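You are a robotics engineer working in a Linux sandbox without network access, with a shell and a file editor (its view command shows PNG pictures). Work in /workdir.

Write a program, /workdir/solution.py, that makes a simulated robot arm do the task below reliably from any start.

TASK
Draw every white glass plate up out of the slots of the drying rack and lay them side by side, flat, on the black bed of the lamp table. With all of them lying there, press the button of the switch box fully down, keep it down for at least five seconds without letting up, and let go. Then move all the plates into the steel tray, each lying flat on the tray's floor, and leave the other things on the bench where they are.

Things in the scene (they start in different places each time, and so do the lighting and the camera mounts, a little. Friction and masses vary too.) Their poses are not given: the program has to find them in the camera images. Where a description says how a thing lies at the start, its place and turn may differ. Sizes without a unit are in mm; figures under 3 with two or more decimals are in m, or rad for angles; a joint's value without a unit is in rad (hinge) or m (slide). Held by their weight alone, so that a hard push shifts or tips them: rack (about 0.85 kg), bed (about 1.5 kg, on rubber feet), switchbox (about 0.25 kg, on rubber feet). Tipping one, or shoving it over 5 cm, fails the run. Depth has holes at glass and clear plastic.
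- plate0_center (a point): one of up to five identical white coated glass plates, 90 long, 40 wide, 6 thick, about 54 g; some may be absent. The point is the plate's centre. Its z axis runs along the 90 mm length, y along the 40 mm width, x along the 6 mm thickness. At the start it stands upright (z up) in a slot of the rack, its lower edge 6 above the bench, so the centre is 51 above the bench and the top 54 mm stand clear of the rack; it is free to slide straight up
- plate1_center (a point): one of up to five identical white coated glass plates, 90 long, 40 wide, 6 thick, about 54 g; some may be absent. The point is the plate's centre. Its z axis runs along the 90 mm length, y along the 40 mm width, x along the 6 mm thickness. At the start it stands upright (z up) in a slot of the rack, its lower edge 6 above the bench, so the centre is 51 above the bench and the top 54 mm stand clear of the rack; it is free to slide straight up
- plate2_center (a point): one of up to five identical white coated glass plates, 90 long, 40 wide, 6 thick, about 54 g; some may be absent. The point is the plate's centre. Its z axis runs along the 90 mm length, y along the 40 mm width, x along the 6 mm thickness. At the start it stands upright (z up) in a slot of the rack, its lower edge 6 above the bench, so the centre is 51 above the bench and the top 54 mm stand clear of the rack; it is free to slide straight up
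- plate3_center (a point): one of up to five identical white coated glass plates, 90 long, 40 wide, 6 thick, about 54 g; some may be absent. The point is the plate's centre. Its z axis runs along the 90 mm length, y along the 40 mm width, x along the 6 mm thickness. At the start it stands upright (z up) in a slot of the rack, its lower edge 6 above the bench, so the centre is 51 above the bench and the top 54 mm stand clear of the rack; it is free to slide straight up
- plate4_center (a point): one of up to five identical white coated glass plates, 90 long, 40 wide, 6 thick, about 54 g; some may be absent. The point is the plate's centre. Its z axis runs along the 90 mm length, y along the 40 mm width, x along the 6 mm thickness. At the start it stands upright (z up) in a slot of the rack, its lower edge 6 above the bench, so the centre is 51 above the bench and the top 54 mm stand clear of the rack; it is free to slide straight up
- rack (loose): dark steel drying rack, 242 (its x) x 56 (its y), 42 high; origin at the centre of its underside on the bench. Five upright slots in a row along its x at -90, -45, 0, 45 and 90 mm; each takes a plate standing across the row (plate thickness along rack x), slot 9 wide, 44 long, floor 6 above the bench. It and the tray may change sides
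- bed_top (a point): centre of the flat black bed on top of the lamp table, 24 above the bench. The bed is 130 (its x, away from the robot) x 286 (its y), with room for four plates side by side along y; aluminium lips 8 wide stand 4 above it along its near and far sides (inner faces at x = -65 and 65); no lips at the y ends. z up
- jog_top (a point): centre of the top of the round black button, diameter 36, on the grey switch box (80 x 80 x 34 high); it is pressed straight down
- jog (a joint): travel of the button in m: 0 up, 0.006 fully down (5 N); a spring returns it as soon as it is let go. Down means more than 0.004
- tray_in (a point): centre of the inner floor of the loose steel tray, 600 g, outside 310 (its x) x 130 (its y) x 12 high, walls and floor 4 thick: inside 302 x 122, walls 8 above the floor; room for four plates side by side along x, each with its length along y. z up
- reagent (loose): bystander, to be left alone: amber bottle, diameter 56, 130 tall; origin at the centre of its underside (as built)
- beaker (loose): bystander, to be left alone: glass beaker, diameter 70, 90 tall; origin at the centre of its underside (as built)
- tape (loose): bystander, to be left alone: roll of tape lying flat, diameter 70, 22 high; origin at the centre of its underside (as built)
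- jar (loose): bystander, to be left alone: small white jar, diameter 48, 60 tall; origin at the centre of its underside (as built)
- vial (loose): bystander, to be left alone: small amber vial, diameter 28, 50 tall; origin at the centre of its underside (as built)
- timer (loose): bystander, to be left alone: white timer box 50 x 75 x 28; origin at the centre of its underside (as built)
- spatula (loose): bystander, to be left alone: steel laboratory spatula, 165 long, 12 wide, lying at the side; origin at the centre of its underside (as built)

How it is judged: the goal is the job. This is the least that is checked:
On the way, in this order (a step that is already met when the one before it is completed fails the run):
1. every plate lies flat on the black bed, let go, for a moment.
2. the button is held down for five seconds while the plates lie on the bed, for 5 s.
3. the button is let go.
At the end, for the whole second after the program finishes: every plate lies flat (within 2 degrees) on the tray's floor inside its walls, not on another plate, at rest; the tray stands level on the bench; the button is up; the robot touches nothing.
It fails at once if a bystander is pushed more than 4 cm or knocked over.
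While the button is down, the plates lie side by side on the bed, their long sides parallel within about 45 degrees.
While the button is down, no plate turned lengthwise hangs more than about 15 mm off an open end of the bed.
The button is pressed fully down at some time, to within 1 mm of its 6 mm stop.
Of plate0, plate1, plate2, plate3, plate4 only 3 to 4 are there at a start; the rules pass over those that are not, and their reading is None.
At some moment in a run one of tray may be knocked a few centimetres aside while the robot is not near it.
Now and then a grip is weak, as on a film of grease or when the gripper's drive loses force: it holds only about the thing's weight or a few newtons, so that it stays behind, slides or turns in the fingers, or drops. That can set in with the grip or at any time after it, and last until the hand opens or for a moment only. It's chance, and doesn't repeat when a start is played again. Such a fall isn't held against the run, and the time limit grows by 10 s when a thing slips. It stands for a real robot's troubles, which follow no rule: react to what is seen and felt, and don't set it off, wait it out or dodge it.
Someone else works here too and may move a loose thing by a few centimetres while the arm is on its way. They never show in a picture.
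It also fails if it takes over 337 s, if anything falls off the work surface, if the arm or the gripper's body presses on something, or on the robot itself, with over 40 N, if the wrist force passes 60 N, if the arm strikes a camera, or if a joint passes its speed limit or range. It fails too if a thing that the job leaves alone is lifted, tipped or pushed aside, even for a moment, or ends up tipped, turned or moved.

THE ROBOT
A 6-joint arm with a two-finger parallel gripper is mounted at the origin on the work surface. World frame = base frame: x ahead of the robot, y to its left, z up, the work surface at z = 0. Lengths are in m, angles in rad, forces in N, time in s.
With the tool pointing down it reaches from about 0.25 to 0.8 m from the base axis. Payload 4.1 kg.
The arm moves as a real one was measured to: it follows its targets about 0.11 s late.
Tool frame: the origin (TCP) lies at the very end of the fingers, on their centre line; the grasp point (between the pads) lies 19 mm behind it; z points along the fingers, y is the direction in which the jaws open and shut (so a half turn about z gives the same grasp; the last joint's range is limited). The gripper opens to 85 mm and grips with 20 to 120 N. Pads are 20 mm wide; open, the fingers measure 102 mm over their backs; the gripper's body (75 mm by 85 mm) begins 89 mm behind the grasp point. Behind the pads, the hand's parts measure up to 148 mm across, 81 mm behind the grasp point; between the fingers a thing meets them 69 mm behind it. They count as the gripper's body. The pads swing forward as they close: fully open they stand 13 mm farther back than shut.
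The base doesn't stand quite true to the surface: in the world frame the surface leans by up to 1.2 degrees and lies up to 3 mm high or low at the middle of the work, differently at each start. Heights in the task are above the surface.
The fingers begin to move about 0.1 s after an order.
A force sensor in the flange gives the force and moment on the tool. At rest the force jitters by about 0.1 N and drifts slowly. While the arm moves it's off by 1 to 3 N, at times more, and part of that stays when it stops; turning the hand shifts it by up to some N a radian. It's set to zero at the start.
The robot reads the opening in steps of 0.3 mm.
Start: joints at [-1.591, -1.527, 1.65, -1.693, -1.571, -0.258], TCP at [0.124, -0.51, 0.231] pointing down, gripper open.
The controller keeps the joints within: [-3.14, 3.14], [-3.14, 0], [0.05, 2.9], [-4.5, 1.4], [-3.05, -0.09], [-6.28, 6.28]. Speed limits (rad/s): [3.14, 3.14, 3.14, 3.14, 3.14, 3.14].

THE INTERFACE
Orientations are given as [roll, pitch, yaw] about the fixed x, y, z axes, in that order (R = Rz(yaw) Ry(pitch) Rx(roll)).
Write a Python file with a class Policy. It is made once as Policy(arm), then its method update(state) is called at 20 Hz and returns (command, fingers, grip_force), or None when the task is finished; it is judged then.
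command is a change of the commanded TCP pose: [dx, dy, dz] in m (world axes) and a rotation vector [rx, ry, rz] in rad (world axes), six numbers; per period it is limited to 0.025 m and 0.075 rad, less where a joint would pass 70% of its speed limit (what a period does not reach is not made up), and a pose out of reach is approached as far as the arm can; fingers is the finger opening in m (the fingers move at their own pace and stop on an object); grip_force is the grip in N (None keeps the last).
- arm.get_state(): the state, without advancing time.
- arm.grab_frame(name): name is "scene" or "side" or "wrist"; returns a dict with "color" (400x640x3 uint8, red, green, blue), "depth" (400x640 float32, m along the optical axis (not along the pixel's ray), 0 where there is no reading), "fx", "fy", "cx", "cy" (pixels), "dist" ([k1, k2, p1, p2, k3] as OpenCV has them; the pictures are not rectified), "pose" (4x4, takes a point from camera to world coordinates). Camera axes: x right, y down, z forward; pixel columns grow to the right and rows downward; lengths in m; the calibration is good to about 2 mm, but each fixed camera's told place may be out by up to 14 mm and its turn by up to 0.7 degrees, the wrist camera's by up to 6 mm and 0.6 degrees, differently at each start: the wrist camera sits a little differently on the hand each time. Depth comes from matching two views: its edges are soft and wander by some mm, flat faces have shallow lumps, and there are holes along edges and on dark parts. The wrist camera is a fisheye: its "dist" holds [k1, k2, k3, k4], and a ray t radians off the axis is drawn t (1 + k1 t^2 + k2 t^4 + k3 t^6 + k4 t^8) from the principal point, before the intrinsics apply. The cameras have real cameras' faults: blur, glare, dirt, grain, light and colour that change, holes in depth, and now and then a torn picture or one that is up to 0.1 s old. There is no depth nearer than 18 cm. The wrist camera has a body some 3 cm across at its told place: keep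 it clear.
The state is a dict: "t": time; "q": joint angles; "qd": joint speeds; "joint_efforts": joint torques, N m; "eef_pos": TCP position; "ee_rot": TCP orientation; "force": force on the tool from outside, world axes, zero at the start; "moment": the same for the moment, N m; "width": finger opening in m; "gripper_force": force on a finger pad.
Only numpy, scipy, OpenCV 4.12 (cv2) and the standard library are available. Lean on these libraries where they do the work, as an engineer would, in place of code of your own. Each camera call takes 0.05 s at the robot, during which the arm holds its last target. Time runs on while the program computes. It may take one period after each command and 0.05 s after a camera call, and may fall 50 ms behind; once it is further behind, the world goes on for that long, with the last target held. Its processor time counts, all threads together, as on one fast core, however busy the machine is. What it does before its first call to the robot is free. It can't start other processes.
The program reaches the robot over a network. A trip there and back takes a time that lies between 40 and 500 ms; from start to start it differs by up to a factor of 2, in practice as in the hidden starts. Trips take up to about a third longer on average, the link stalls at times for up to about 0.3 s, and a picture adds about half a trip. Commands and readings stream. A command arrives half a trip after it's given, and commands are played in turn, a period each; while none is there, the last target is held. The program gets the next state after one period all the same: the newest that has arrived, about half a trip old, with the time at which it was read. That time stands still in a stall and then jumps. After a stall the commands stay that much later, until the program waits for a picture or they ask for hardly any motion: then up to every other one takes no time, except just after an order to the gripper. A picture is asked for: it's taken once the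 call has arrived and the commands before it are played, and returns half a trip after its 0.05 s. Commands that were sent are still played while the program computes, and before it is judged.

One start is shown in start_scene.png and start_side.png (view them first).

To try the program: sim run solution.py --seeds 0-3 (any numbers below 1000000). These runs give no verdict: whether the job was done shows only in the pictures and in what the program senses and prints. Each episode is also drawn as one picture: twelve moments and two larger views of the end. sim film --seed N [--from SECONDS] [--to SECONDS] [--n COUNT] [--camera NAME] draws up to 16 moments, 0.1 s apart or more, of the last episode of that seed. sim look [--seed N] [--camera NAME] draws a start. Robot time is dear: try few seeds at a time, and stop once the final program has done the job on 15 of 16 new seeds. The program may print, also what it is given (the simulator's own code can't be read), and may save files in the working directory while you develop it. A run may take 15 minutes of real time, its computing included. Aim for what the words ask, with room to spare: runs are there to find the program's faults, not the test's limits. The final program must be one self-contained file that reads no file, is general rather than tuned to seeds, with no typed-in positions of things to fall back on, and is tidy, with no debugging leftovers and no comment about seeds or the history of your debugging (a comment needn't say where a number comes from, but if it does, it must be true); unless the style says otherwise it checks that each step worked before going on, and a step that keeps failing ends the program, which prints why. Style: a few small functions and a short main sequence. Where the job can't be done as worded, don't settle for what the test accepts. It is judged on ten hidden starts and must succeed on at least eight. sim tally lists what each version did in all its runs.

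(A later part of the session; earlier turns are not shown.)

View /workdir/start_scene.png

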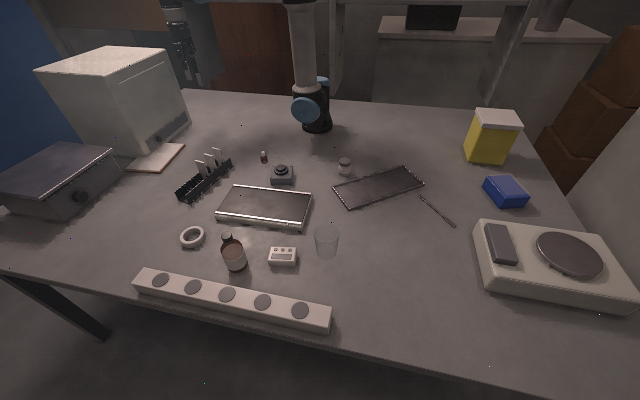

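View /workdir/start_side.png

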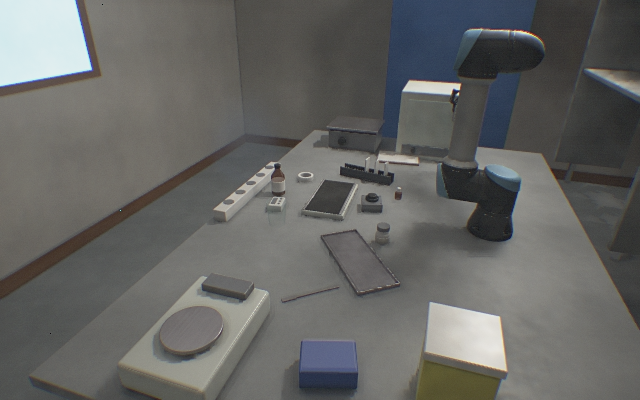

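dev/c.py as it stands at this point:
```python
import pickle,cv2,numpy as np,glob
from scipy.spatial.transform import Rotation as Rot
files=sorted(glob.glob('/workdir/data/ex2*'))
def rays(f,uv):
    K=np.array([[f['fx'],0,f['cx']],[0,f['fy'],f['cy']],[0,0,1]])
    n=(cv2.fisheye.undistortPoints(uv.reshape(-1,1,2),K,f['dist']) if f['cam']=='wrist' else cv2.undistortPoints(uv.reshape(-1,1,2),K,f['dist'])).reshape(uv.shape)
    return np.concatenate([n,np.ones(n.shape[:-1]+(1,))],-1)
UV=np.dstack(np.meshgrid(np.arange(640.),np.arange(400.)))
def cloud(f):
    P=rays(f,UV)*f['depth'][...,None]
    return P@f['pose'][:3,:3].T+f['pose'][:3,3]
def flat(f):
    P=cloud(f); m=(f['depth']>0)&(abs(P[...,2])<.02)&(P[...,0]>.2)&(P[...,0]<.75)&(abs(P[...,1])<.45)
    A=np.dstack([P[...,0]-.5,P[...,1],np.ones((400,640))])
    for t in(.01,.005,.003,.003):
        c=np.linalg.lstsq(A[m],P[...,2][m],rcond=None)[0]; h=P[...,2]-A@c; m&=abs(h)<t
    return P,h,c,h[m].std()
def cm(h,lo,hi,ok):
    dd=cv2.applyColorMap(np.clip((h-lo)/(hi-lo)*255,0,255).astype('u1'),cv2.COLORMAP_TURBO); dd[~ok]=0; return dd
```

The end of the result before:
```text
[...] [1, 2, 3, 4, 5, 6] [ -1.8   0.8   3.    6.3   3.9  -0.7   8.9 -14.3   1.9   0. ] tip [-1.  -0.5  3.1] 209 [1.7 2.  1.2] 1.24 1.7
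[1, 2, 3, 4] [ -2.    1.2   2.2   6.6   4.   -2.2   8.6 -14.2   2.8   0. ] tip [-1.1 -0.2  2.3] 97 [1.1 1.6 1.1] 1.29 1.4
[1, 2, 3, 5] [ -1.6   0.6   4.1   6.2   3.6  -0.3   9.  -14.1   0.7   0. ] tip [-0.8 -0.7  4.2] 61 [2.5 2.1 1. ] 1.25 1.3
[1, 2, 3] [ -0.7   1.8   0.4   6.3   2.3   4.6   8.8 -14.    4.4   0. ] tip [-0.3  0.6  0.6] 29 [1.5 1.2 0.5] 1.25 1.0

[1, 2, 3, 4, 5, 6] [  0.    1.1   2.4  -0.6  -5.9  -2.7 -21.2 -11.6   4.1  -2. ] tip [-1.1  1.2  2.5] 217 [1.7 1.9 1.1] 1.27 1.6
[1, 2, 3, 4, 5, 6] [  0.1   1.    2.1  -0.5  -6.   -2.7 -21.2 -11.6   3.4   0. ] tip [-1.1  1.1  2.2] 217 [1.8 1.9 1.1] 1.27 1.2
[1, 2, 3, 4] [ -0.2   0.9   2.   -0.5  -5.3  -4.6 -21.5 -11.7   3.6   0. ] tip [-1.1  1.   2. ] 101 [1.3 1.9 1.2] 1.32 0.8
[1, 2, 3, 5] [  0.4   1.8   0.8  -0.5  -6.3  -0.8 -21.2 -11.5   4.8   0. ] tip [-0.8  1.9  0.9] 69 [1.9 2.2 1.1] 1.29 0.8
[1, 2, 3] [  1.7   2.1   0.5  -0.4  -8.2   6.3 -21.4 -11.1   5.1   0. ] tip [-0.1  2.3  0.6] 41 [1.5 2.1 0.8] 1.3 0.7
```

```bash
cd /workdir; cat > dev/cal2.py <<'E'
import sys,time; sys.path.insert(0,'dev')
from c import *
from scipy.optimize import least_squares
def corr(x):
    T=np.eye(4);T[:3,:3]=Rot.from_rotvec(x[3:6]).as_matrix();T[:3,3]=x[:3];return T
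ap=lambda T,P:P@T[:3,:3].T+T[:3,3]
FIX={'bed':((.146,.286),(.019,.034),.013,.026),'tray':((.31,.13),(.0025,.015),.004,.010),'box':((.08,.08),(.029,.06),.017,.034)}
def prep(f):
    d=f['depth'];ok=(d>0).astype('f4'); w=cv2.GaussianBlur(ok,(0,0),1.0); s=cv2.GaussianBlur(d,(0,0),1.0)/np.maximum(w,1e-6)
    g=dict(f); g['depth']=np.where(w>.3,s,0); P,h,c,_=flat(g); h[g['depth']==0]=np.nan
    g['C']=rays(f,UV)*g['depth'][...,None]; g['P']=P; g['h']=h; return g
def hmap(gs,c=.004):
    H=np.full((200,300),np.nan)
    for g in gs:
        i=((g['P'][...,0]-.1)/c).astype(int); j=((g['P'][...,1]+.6)/c).astype(int); ok=(i>=0)&(i<200)&(j>=0)&(j<300)&(g['h']>-.01)
        np.fmax.at(H,(i[ok],j[ok]),g['h'][ok])
    return H
def match(H,size,band,c=.004):
    L=np.where(np.isnan(H),0,np.where((H>band[0])&(H<band[1]),1,-1)).astype('f4'); best=(-9e9,)
    n=int(np.hypot(*size)/c/2)+5; X,Y=np.mgrid[-n:n+1,-n:n+1]*c
    for a in np.arange(0,np.pi,.07):
        d=sdf(np.dstack([X,Y]),[0,0,a],size); k=np.where(d<0,1/(d<0).sum(),0)-np.where((d>0)&(d<.014),.5/((d>0)&(d<.014)).sum(),0)
        s=cv2.filter2D(L,-1,k.astype('f4'),borderType=cv2.BORDER_CONSTANT); i,j=np.unravel_index(s.argmax(),s.shape)
        best=max(best,(s[i,j],.1+(i+.5)*c,-.6+(j+.5)*c,a))
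    return best
def sdf(P,p,size):
    x,y=P[...,0]-p[0],P[...,1]-p[1];c,s=np.cos(p[2]),np.sin(p[2])
    return np.maximum(abs(c*x+s*y)-size[0]/2,abs(-s*x+c*y)-size[1]/2)
def cross(g,level):
    out=[];h=g['h']-level;C=g['C']
    for a,b in((np.s_[:-1],np.s_[1:]),(np.s_[:,:-1],np.s_[:,1:])):
        m=h[a]*h[b]<0; t=(h[a][m]/(h[a][m]-h[b][m]))[:,None]; out.append(C[a][m]*(1-t)+C[b][m]*t)
    return np.concatenate(out)
def calib(gs,extra=0):
    H=hmap(gs); x0=np.zeros(12); E=[]
    for k,(n,(size,band,lv,top)) in enumerate(FIX.items()):
        b=match(H,size,band); x0=np.r_[x0,b[1:],0]
        for i,g in enumerate(gs):
            C=cross(g,lv); C=C[abs(sdf(ap(g['pose'],C),b[1:],size))<.012][::2]; E.append((k,i,size,top-lv,C))
    G=[]
    for g in gs:
        m=(abs(g['h'])<.003)&(abs(UV[...,0]-320)<220); Q=g['C'][m]; G.append(Q[::len(Q)//500])
    def res(x,parts=False):
        T=[g['pose']@corr(x) for g in gs]; s=np.array([1+x[9]*extra,1+x[9]*extra,1])*(1+x[10]*extra); r=[]
        for k,i,size,up,C in E:
            P=ap(T[i],C*s); ray=T[i][:3,3]-P; p=x[12+4*k:16+4*k]
            r.append(np.minimum(sdf(P,p,size),sdf(P+ray*(up/ray[:,2:]),p,size))-p[3])
        r=np.concatenate(r)
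        p=np.concatenate([ap(t,g*s) for t,g in zip(T,G)]); p=p[:,2]-x[6]*(p[:,0]-.5)-x[7]*p[:,1]-x[8]
        if parts: return r,p
        return np.r_[r,p,x[:3]*.3,x[3:6]*.1,x[9:12]*.1]
    x=least_squares(res,x0,loss='soft_l1',f_scale=.001,max_nfev=15,x_scale='jac').x
    x=least_squares(res,x,loss='cauchy',f_scale=.001,max_nfev=15,x_scale='jac').x
    r,p=res(x,True)
    return x,len(r),np.median(abs(r)),p.std()
if __name__=='__main__':
  np.set_printoptions(linewidth=200,suppress=True,precision=1)
  for fn in files:
    fr,log=pickle.load(open(fn,'rb')); gs=[None]+[prep(f) for f in fr[1:]]
    for idx,sc in(([1,2,3,4,5,6],1),([1,2,3,4,5,6],0),([1,2,3,4],0),([1,2,3,5],0),([1,2,3],0)):
        t=time.time();x,n,r,p=calib([gs[i] for i in idx],sc)
        print(len(idx),x[:11]*1000,'tip',(ap(corr(x),np.array([.01,.027,.203]))-[.01,.027,.203])*1000,x[15::4]*1000,n,round(r*1000,2),round(p*1000,2),round(time.time()-t,1))
    print()
E
OMP_NUM_THREADS=1 python3 dev/cal2.py
```

```text
6 [ 1.6  1.2  4.9  9.5 -3.   4.   6.1 14.  -5.   8.4  0.2] tip [ 0.8 -0.7  5.2] [ 1.  -4.8 -0.3] 3366 1.42 0.98 4.3
6 [ 1.6 -0.1  4.2  6.8 -3.   3.9  6.2 14.1 -4.2 -0.   0. ] tip [ 0.9 -1.5  4.4] [-0.2 -5.4 -0.7] 3366 1.46 1.0 4.1
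4 [ 0.9  1.1  0.9  7.2 -2.5  2.6  6.1 14.1 -0.8  0.   0. ] tip [ 0.3 -0.3  1.1] [ 4.7 -4.6 -0.3] 2312 1.75 0.97 3.7
4 [ 2.7 -0.9  5.6  6.7 -3.4  4.8  6.2 14.2 -5.9  0.   0. ] tip [ 1.8 -2.2  5.9] [ 4.8 -4.9 -0.8] 2375 1.56 0.98 4.3
3 [ 2.8  1.4  0.3  6.7 -4.7 10.   6.1 14.3 -0.3 -0.  -0. ] tip [1.6 0.1 0.5] [ 5.1 -4.4 -0.6] 1916 1.72 0.91 3.5

6 [-2.5 -1.9  4.   1.5  5.2 -2.2  6.1 -9.7 -3.1  9.4  1.4] tip [-1.4 -2.3  4. ] [ 1.   1.  -0.4] 3221 1.02 1.04 4.2
6 [-2.7 -3.3  3.4 -1.5  5.1 -2.1  6.2 -9.6 -1.8 -0.  -0. ] tip [-1.6 -3.   3.4] [-0.5  0.  -0.8] 3221 1.09 1.06 4.0
4 [-3.8 -1.5 -1.7 -1.2  5.9 -4.   6.  -9.7  3.6  0.  -0. ] tip [-2.5 -1.3 -1.8] [ 4.7 -4.3 -0.3] 1998 1.3 1.04 3.5
4 [-2.9 -3.2  4.3 -1.6  5.2 -3.1  6.2 -9.3 -2.7  0.   0. ] tip [-1.8 -2.9  4.2] [ 0.7 -0.2 -0.8] 2284 1.24 1.04 4.2
3 [-2.9 -1.3 -0.3 -1.7  5.  -2.   6.1 -9.5  2.1  0.   0. ] tip [-1.9 -1.  -0.4] [ 5.  -4.4 -0.8] 1647 1.27 1.0 3.8

6 [ 1.2 -1.5  4.6  4.6 -2.5 -8.1 -9.6 -4.6 -3.1  6.6 -2.1] tip [ 0.9 -2.5  4.7] [ 0.3 -3.8 -0.2] 3020 1.12 0.99 3.9
6 [ 1.3 -2.7  3.2  2.5 -2.7 -7.8 -9.5 -4.5 -2.9  0.   0. ] tip [ 1.  -3.3  3.3] [-0.1 -4.2 -0.3] 3020 1.17 0.99 5.0
4 [ 0.9 -0.6  0.3  2.4 -2.7 -7.6 -9.6 -4.5  0.5  0.   0. ] tip [ 0.5 -1.2  0.4] [ 1.1 -3.9 -0.2] 2000 0.87 1.07 4.0
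4 [ 1.9 -1.8  5.2  2.5 -3.8 -4.9 -9.8 -4.4 -4.5  0.   0. ] tip [ 1.3 -2.4  5.3] [ 0.2 -4.3 -0.4] 2492 1.32 1.12 3.4
3 [  1.8  -0.5  -0.1   2.   -3.8  -4.2 -10.1  -4.2   0.7   0.    0. ] tip [ 1.1 -1.  -0.1] [ 4.9 -0.  -0.4] 1849 0.93 1.02 3.3

6 [-2.5  5.8 -0.5  2.2  0.7 -5.9 -3.5 14.8 -4.1  5.3  1.2] tip [-2.2  5.3 -0.5] [ 1.6  1.  -0.2] 2351 0.92 0.9 3.8
6 [-2.6  4.9 -1.   0.4  0.8 -6.1 -3.5 14.9 -3.1 -0.   0. ] tip [-2.3  4.8 -1. ] [ 0.9  0.5 -0.4] 2351 0.92 0.9 3.9
4 [-2.9  5.3 -2.   0.9  1.5 -7.8 -3.7 14.9 -2.   0.   0. ] tip [-2.4  5.  -2. ] [ 4.7  0.6 -0.2] 1521 0.81 0.9 3.4
4 [-2.2  4.2  1.1  0.2  0.8 -6.9 -3.5 15.2 -5.3 -0.  -0. ] tip [-1.9  4.1  1.1] [ 4.5 -5.8 -0.3] 1643 1.17 0.91 4.0
3 [ -3.9   5.    0.4   0.3   2.4 -12.5  -3.8  15.2  -4.5  -0.    0. ] tip [-3.   4.8  0.4] [ 5.2  0.5 -0.5] 1197 0.84 0.88 3.5

6 [ -1.2   1.2   5.2   8.4   3.6   0.1   8.7 -14.5  -1.    6.3   1.2] tip [-0.5 -0.5  5.4] [ 1.1 -4.7 -0.4] 2802 1.1 0.92 4.1
6 [ -1.1   0.    5.2   6.4   3.6   0.2   8.7 -14.5  -0.5   0.    0. ] tip [-0.3 -1.3  5.3] [ 0.2 -5.3 -0.7] 2802 1.17 0.94 3.9
4 [ -2.    1.5   2.1   6.9   4.2  -1.    8.7 -14.5   3.   -0.   -0. ] tip [-1.1  0.1  2.2] [ 0.4 -2.8 -0.4] 1783 1.28 0.91 3.6
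4 [ -1.2   0.3   6.1   6.4   3.8  -0.7   8.8 -14.3  -1.2  -0.   -0. ] tip [-0.4 -1.   6.2] [ 0.3 -5.5 -0.5] 2092 1.01 0.92 3.5
3 [ -0.8   2.3   0.4   6.5   2.4   4.9   8.5 -14.4   4.6  -0.    0. ] tip [-0.5  1.   0.6] [ 0.5 -2.8 -0.2] 1504 1.25 0.82 3.2

6 [ -0.3   2.7   3.1   1.6  -5.4  -1.6 -20.6 -11.5   3.1   5.7  -0.8] tip [-1.4  2.4  3.2] [ 1.4 -5.9 -0.3] 2999 1.32 0.93 4.1
6 [ -0.2   2.2   1.4  -0.3  -5.5  -1.5 -20.7 -11.4   4.4  -0.   -0. ] tip [-1.3  2.2  1.5] [ 0.7 -6.3 -0.4] 2999 1.36 0.94 4.3
4 [ -0.3   1.9   1.6   0.1  -5.4  -2.1 -20.8 -11.4   4.1  -0.    0. ] tip [-1.3  1.9  1.6] [ 1.6 -5.1 -0.3] 2105 1.43 0.97 3.7
4 [ -1.1  -0.1   4.7  -0.9  -5.4  -2.3 -21.  -11.2   0.4  -0.    0. ] tip [-2.2  0.   4.7] [ 3.3 -3.5 -0.6] 2156 2.09 0.87 3.8
3 [  0.2   2.4   0.4  -0.7  -5.9  -0.5 -21.1 -11.2   5.2  -0.   -0. ] tip [-1.   2.6  0.5] [ 1.2 -3.7 -0.3] 1706 1.22 0.84 3.5
```

```bash
cd /workdir; python3 - <<'E'
import sys; sys.path.insert(0,'dev')
from cal2 import *
np.set_printoptions(linewidth=200,suppress=True,precision=1)
rows=[];warp=[]
for fn in files:
    fr,log=pickle.load(open(fn,'rb')); gs=[prep(f) for f in fr[1:]]
    W=np.array([np.where(abs(g['h'])<.004,g['h'],np.nan) for g in gs[:3]]); ok=np.isfinite(W).sum(0); S=np.nansum(W,0)
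    w=cv2.GaussianBlur(S,(0,0),8)/(cv2.GaussianBlur(ok.astype('f8'),(0,0),8)+1e-6); warp.append(cm(w,-.003,.003,ok>0))
    g=gs[5]; H=hmap([g])
    if len(rows)<3:
      for n,(size,band,lv,top) in FIX.items():
        b=match(H,size,band); x=g['P'][...,0]-b[1];y=g['P'][...,1]-b[2];c,s=np.cos(b[3]),np.sin(b[3]);u=c*x+s*y;v=-s*x+c*y
        for A,B,k in((u,v,0),(v,u,1)):
            if b[0]<.9: continue
            e=size[k]/2; 
            if n=='box':
                if k==0: print(n,'radial',np.array([np.nanmedian(g['h'][(abs(np.hypot(u,v)-t)<.001)]) for t in np.arange(.002,.04,.002)])*1000)
                continue
            for sg in(1,-1): print(n,k,sg,np.array([np.nanmedian(g['h'][(abs(sg*A-t)<.001)&(abs(B)<.03)]) for t in np.arange(e-.016,e+.018,.002)])*1000)
      rows.append(1)
cv2.imwrite('pics/v.png',np.vstack([np.hstack(warp[:3]),np.hstack(warp[3:])]))
fr,log=pickle.load(open(files[1],'rb'));cv2.imwrite('pics/v2.png',cv2.resize(np.vstack([fr[6]['color'][:260,:,::-1],fr[4]['color'][:260,:,::-1]]),None,fx=2.5,fy=2.5,interpolation=cv2.INTER_CUBIC))
E
```

View /workdir/pics/v.png

View /workdir/pics/v2.png

```text
bed 0 1 [24.1 24.3 23.9 23.9 24.1  nan  nan  nan  nan  nan  nan  nan  nan  nan  nan  nan  nan]
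bed 0 -1 [27.7 28.1 27.7 25.5 23.  21.6 18.   8.5  2.4 -0.1 -0.3 -0.4 -0.5 -0.3 -0.1 -0.2 -0.2]
bed 1 1 [24.1 23.9 23.8 24.  24.  24.1 24.1 23.8 22.3 19.1 14.3  nan  3.5  1.3 -0.2 -0.6 -0.5]
bed 1 -1 [24.2 24.1 24.2 24.2 24.4 24.4 24.5 24.3 23.4 19.3 17.2 12.3  7.4  4.7  1.   0.3 -0.3]
tray 0 1 [ 3.7  3.8  4.7  7.6  8.   6.7  4.4  2.6  1.   0.3 -0.  -0.3 -0.4 -0.5 -0.6 -0.6 -0.6]
tray 0 -1 [ 3.5  3.7  3.4  3.4  3.2  3.1  3.   3.1  4.   6.4  8.   7.9  6.3  4.   2.2 -0.  -0.7]
tray 1 1 [ 3.6  3.6  4.1  5.8  8.   8.   7.6  6.3  5.3  4.   3.2  2.   1.1  0.3 -0.3 -0.3 -0.5]
tray 1 -1 [ 3.4  3.4  3.4  3.3  3.5  4.2  5.4  6.6  8.4  9.4  8.3  2.8 -0.3 -0.6 -0.7 -0.5 -0.2]
box radial [55.8 56.  56.1 56.4 56.4 56.3 56.  54.1 49.  46.5 45.9 43.7 38.  34.7 34.4 34.2 34.3 34.2 34. ]
bed 0 1 [23.8 23.8 23.7 23.9 25.1 27.  27.5 27.4 26.4 24.8 23.3 21.6 19.1 16.4  7.2  3.5  0.3]
bed 0 -1 [23.9 24.  24.3 25.6 27.4 28.  27.9 26.4 24.  22.  18.8 12.4  5.6  2.   0.1 -0.1 -0.3]
bed 1 1 [23.6 23.7 23.6 23.7 23.6 23.8 23.7 23.7 23.1 21.4  nan  nan  nan  3.   0.8 -0.2 -0.6]
bed 1 -1 [24.1 24.1 24.2 24.3 24.2 24.3 24.2 23.7 22.2 18.9 15.3  9.6  4.6  1.7  0.4 -0.2 -0.2]
tray 0 1 [ 3.3  3.1  3.2  3.2  3.6  4.2  5.9  7.7  7.5  6.6  5.3  3.9  2.7  1.5  0.5 -0.  -0.4]
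tray 0 -1 [ 2.8  3.3  3.5  3.5  3.9  5.1  7.   7.   5.8  1.9 -0.1 -0.6 -0.7 -0.7 -1.  -0.9 -0.8]
tray 1 1 [ 3.2  3.3  3.2  3.3  3.6  4.3  5.6  6.4  7.7  8.1  6.4  2.8 -0.3 -0.7 -0.7 -0.6 -0.5]
tray 1 -1 [ 3.3  3.5  4.5  5.7  6.4  7.5  7.5  6.3  6.1  5.1  3.7  3.   1.5  1.2  0.6 -0.6 -0.6]
box radial [55.8 56.  56.1 56.2 56.1 55.9 55.4 53.3 48.6 46.2 45.8 42.5 36.7 34.4 34.1 34.1 34.1 34.  33.6]
bed 0 1 [23.4 23.5 23.3 23.5 23.4 23.2 23.2  nan  nan  nan  nan  nan  nan  nan  nan  nan  nan]
bed 0 -1 [23.9 25.3 27.1 27.7 27.4 25.5 22.7 21.1 18.4 10.4  3.1 -0.4 -0.5 -0.7 -0.5 -0.5 -0.5]
bed 1 1 [24.  23.9 23.8 23.6 23.7 24.  23.8 23.7 20.8 10.2  4.8  0.9 -0.2 -0.3 -0.5 -0.4 -0.7]
bed 1 -1 [23.3 23.2 23.5 23.5 23.2 23.1 23.1 23.1 22.7 20.2 19.  15.8  nan 10.2  8.3  3.7  3.1]
box radial [56.2 56.  56.1 56.2 56.2 56.1 56.1 54.7 50.1 46.7 46.2 44.4 38.  34.9 34.4 34.4 34.2 34.  33.9]
numpy/lib/_nanfunctions_impl.py:1214: RuntimeWarning: Mean of empty slice
  return np.nanmean(a, axis, out=out, keepdims=keepdims)
```

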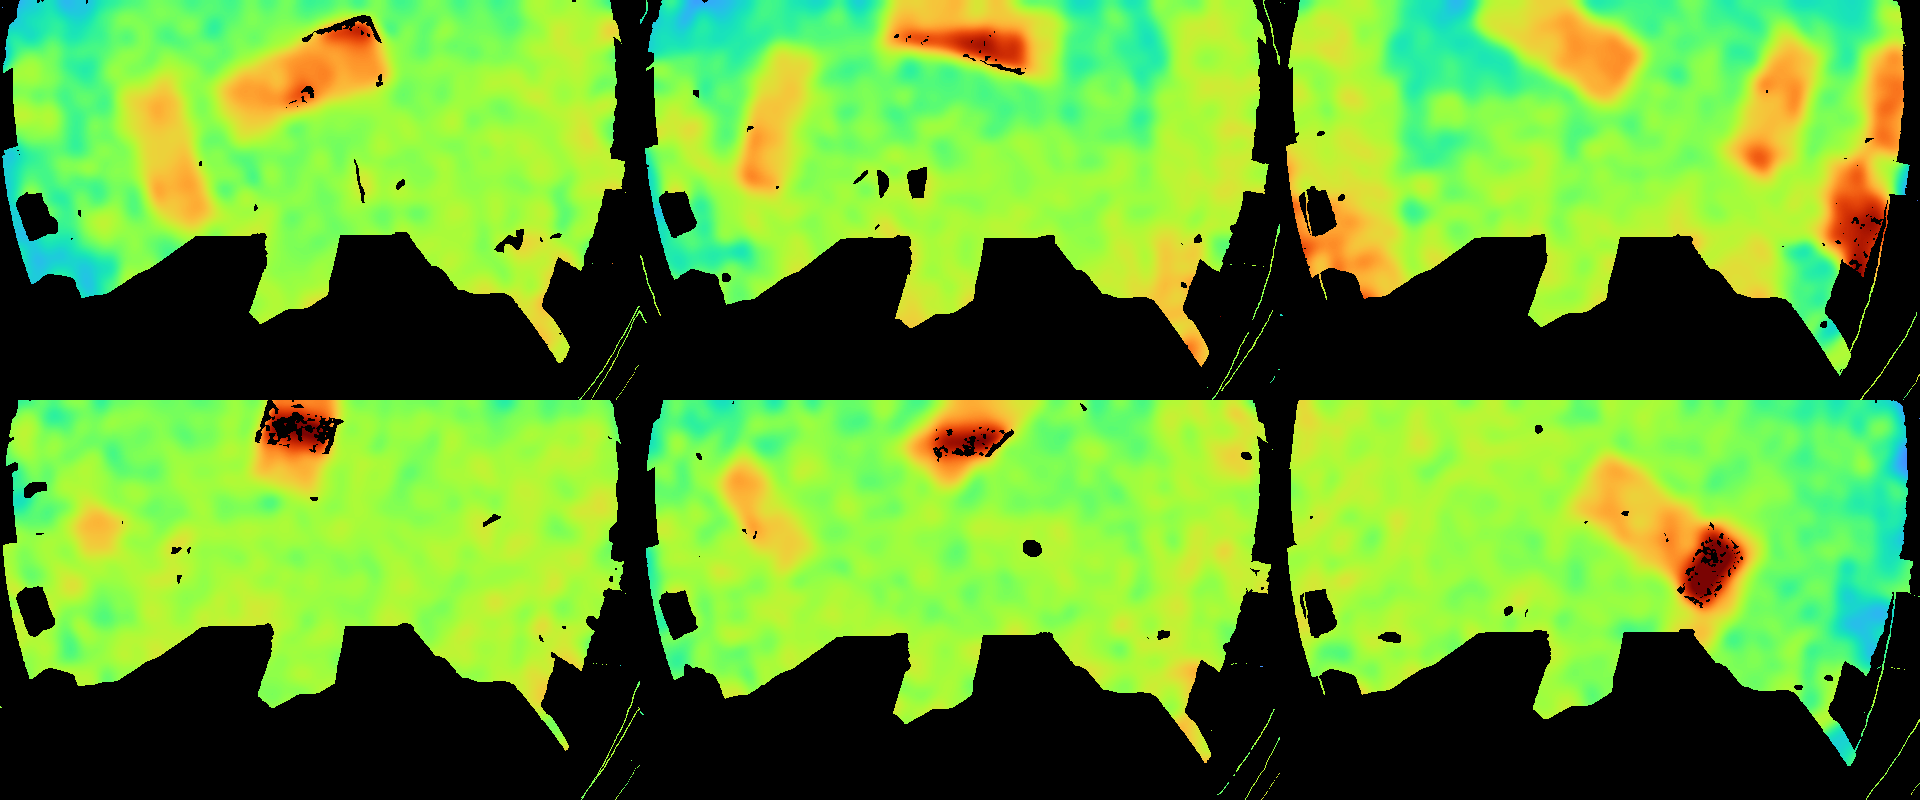

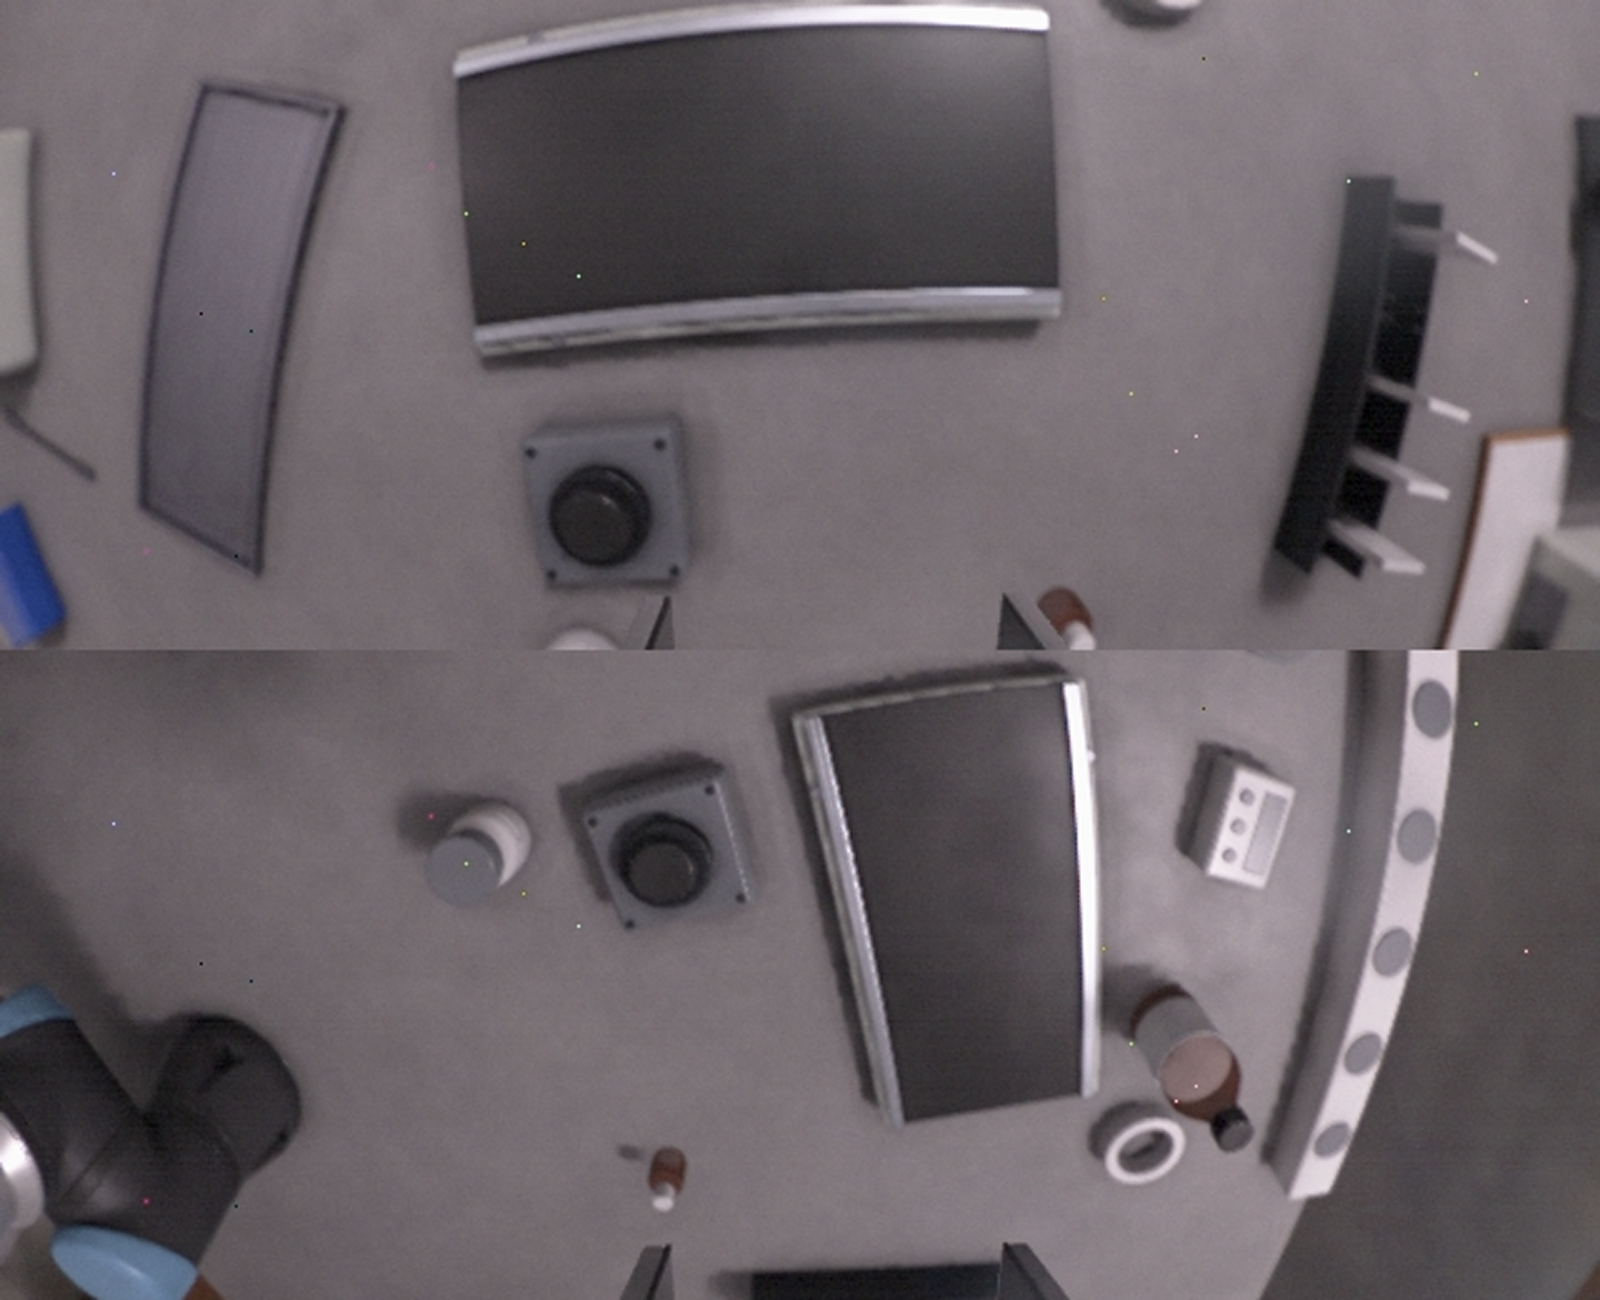

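```bash
cd /workdir; python3 - <<'E'
s=open('dev/cal2.py').read()
s=s.replace("((.146,.286),(.019,.034),.013,.026),'tray':((.31,.13),(.0025,.015),.004,.010)","((.16,.29),(.019,.034),.011,.021),'tray':((.31,.13),(.0025,.015),.006,.011)")
s=s.replace("m=(abs(g['h'])<.003)&","m=(abs(g['h'])<.003)&(sdf(g['P'],x0[16:19],(.31,.13))>.01)&")
s=s.replace("C=C[abs(sdf(ap(g['pose'],C),b[1:],size))<.012][::2]; E","C=C[abs(sdf(ap(g['pose'],C),b[1:],size))<.012][::(2 if k!=1 else 10000)]; E")
s=s.replace("x[:3]*.3,","x[:3]*.3,(x[16:20]-x0[16:20]),")
open('dev/cal2.py','w').write(s)
E
OMP_NUM_THREADS=1 python3 dev/cal2.py
```

```text
6 [ 1.5  1.5  2.5  8.8 -3.3  4.2  6.4 14.  -2.6  5.9  0.4] tip [ 0.8 -0.3  2.7] [ 0.3  0.  -0.3] 1991 0.6 0.88 3.9
6 [ 1.7  0.3  2.4  6.9 -3.5  4.8  6.5 14.1 -2.5 -0.  -0. ] tip [ 0.9 -1.1  2.6] [-0.2 -0.  -0.6] 1991 0.63 0.9 3.7
4 [ 1.   1.3  0.2  7.3 -2.8  3.3  6.2 14.1 -0.1 -0.  -0. ] tip [ 0.4 -0.2  0.4] [-0.1  0.  -0.3] 1264 0.68 0.87 3.6
4 [ 1.4  0.2  3.1  6.6 -3.2  3.9  6.3 14.2 -3.2 -0.   0. ] tip [ 0.7 -1.1  3.3] [-0.2  3.  -0.5] 1343 0.63 0.89 3.1
3 [ 2.2  1.3  0.3  6.9 -4.2  7.8  6.1 14.3 -0.3  0.   0. ] tip [1.1 0.  0.5] [-0.1  2.9 -0.5] 917 0.66 0.8 3.6

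6 [-3.2 -1.7  1.7  0.7  5.2 -2.   6.2 -9.6 -0.6  6.   1.1] tip [-2.1 -1.9  1.7] [ 0.1 -4.3 -0.4] 2094 0.54 0.91 5.4
6 [-3.  -2.8  1.7 -1.2  5.1 -1.8  6.3 -9.5 -0.1  0.  -0. ] tip [-1.9 -2.6  1.6] [-0.5 -5.2 -0.6] 2094 0.57 0.91 4.1
4 [-3.6 -2.2 -0.2 -1.2  5.6 -3.5  6.  -9.6  2.  -0.   0. ] tip [-2.4 -2.  -0.3] [-0.4 -3.  -0.4] 1307 0.59 0.9 3.7
4 [-3.  -2.9  2.6 -1.5  5.1 -2.6  6.2 -9.3 -1.   0.   0. ] tip [-1.9 -2.7  2.5] [-0.4 -6.1 -0.6] 1311 0.58 0.88 3.9
3 [-2.8 -1.8 -0.4 -1.5  4.9 -1.6  6.  -9.4  2.1 -0.  -0. ] tip [-1.7 -1.6 -0.5] [-0.4 -2.9 -0.7] 901 0.63 0.8 3.5

6 [ 1.1 -0.4  1.9  4.  -3.2 -6.7 -9.8 -4.4 -0.4  5.7 -1.7] tip [ 0.7 -1.2  2. ] [-0.1  8.8 -0.2] 1961 0.6 0.87 4.2
6 [ 1.4 -1.4  1.   2.3 -3.5 -6.1 -9.7 -4.3 -0.5  0.   0. ] tip [ 0.8 -1.9  1.1] [-0.4  7.1 -0.3] 1961 0.61 0.88 4.5
4 [ 0.9 -0.8 -0.5  2.6 -2.8 -7.8 -9.9 -4.3  1.1  0.   0. ] tip [ 0.5 -1.5 -0.4] [-0.3  0.5 -0.2] 1241 0.64 0.89 3.5
4 [ 1.7 -1.3  1.7  2.3 -3.6 -5.8 -9.9 -4.2 -1.2 -0.  -0. ] tip [ 1.2 -1.9  1.8] [-0.2  1.3 -0.3] 1317 0.61 0.85 3.6
3 [  3.3  -0.6  -0.2   2.2  -6.    3.8 -10.1  -4.    0.7   0.    0. ] tip [ 2. -1. -0.] [-0.4 -0.2 -0.6] 916 0.53 0.8 3.5

6 [-2.6  6.1  0.1  2.6  0.8 -5.3 -3.3 14.6 -3.8  6.2 -0.4] tip [-2.3  5.5  0.2] [ 0.5  0.3 -0.3] 1703 0.6 0.86 3.8
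6 [-2.7  5.1 -0.6  0.6  0.8 -5.2 -3.3 14.7 -3.3 -0.   0. ] tip [-2.4  4.9 -0.6] [-0.   3.3 -0.4] 1703 0.62 0.86 3.6
4 [-3.1  5.6 -2.4  0.9  1.3 -6.7 -3.6 14.8 -1.5  0.  -0. ] tip [-2.7  5.4 -2.4] [ 0.2 -0.  -0.2] 1146 0.66 0.88 3.5
4 [-2.9  4.4  0.9  0.1  0.9 -6.5 -3.5 15.  -5.   0.  -0. ] tip [-2.5  4.3  0.9] [ 0.1  1.4 -0.3] 1051 0.62 0.84 3.0
3 [-3.4  4.9  0.4  0.4  1.6 -8.5 -3.8 15.  -4.5  0.  -0. ] tip [-2.8  4.8  0.4] [-0.  -0.  -0.4] 755 0.59 0.83 3.0

6 [ -1.4   1.    2.8   7.6   3.6   0.4   8.8 -14.5   1.    3.    1.7] tip [-0.7 -0.5  3. ] [ 0.3  0.6 -0.5] 1844 0.54 0.85 3.6
6 [ -1.4   0.2   3.5   6.5   3.6   0.4   8.7 -14.5   1.1  -0.    0. ] tip [-0.7 -1.1  3.7] [-0.   1.7 -0.7] 1844 0.56 0.86 3.8
4 [ -1.9   1.6   1.    7.1   4.1  -0.8   8.9 -14.6   4.   -0.    0. ] tip [-1.   0.2  1.2] [-0.3  0.2 -0.4] 1257 0.54 0.84 3.8
4 [ -1.    0.4   4.    6.6   3.1   1.9   8.7 -14.6   0.7  -0.    0. ] tip [-0.4 -0.9  4.1] [-0.1  0.1 -0.6] 1346 0.51 0.83 3.7
3 [ -0.7   1.8   0.4   6.8   2.4   4.6   8.7 -14.5   4.5  -0.    0. ] tip [-0.3  0.5  0.5] [-0.3  0.4 -0.4] 921 0.45 0.77 3.3

6 [ -0.4   1.7   3.3   0.8  -5.1  -2.4 -20.9 -11.4   2.7   3.9  -1.1] tip [-1.4  1.5  3.4] [ 0.6  0.2 -0.4] 1656 0.66 0.87 4.0
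6 [ -0.3   1.1   2.6  -0.4  -5.2  -2.4 -20.9 -11.3   2.9  -0.    0. ] tip [-1.3  1.1  2.7] [ 0.3  0.2 -0.5] 1656 0.66 0.87 3.8
4 [ -1.    2.3  -0.3  -0.2  -4.6  -4.  -21.1 -11.4   6.    0.    0. ] tip [-1.8  2.3 -0.3] [ 0.2  4.  -0.3] 1093 0.66 0.84 3.3
4 [  0.    1.3   3.1  -0.5  -5.5  -2.  -20.7 -11.2   2.4  -0.   -0. ] tip [-1.1  1.4  3.1] [ 0.3 -0.3 -0.5] 1056 0.71 0.82 3.5
3 [  0.7   2.4   0.4  -0.6  -6.8   3.2 -21.2 -11.2   5.1  -0.    0. ] tip [-0.8  2.6  0.5] [-0.1 -0.3 -0.3] 751 0.67 0.77 3.0
```

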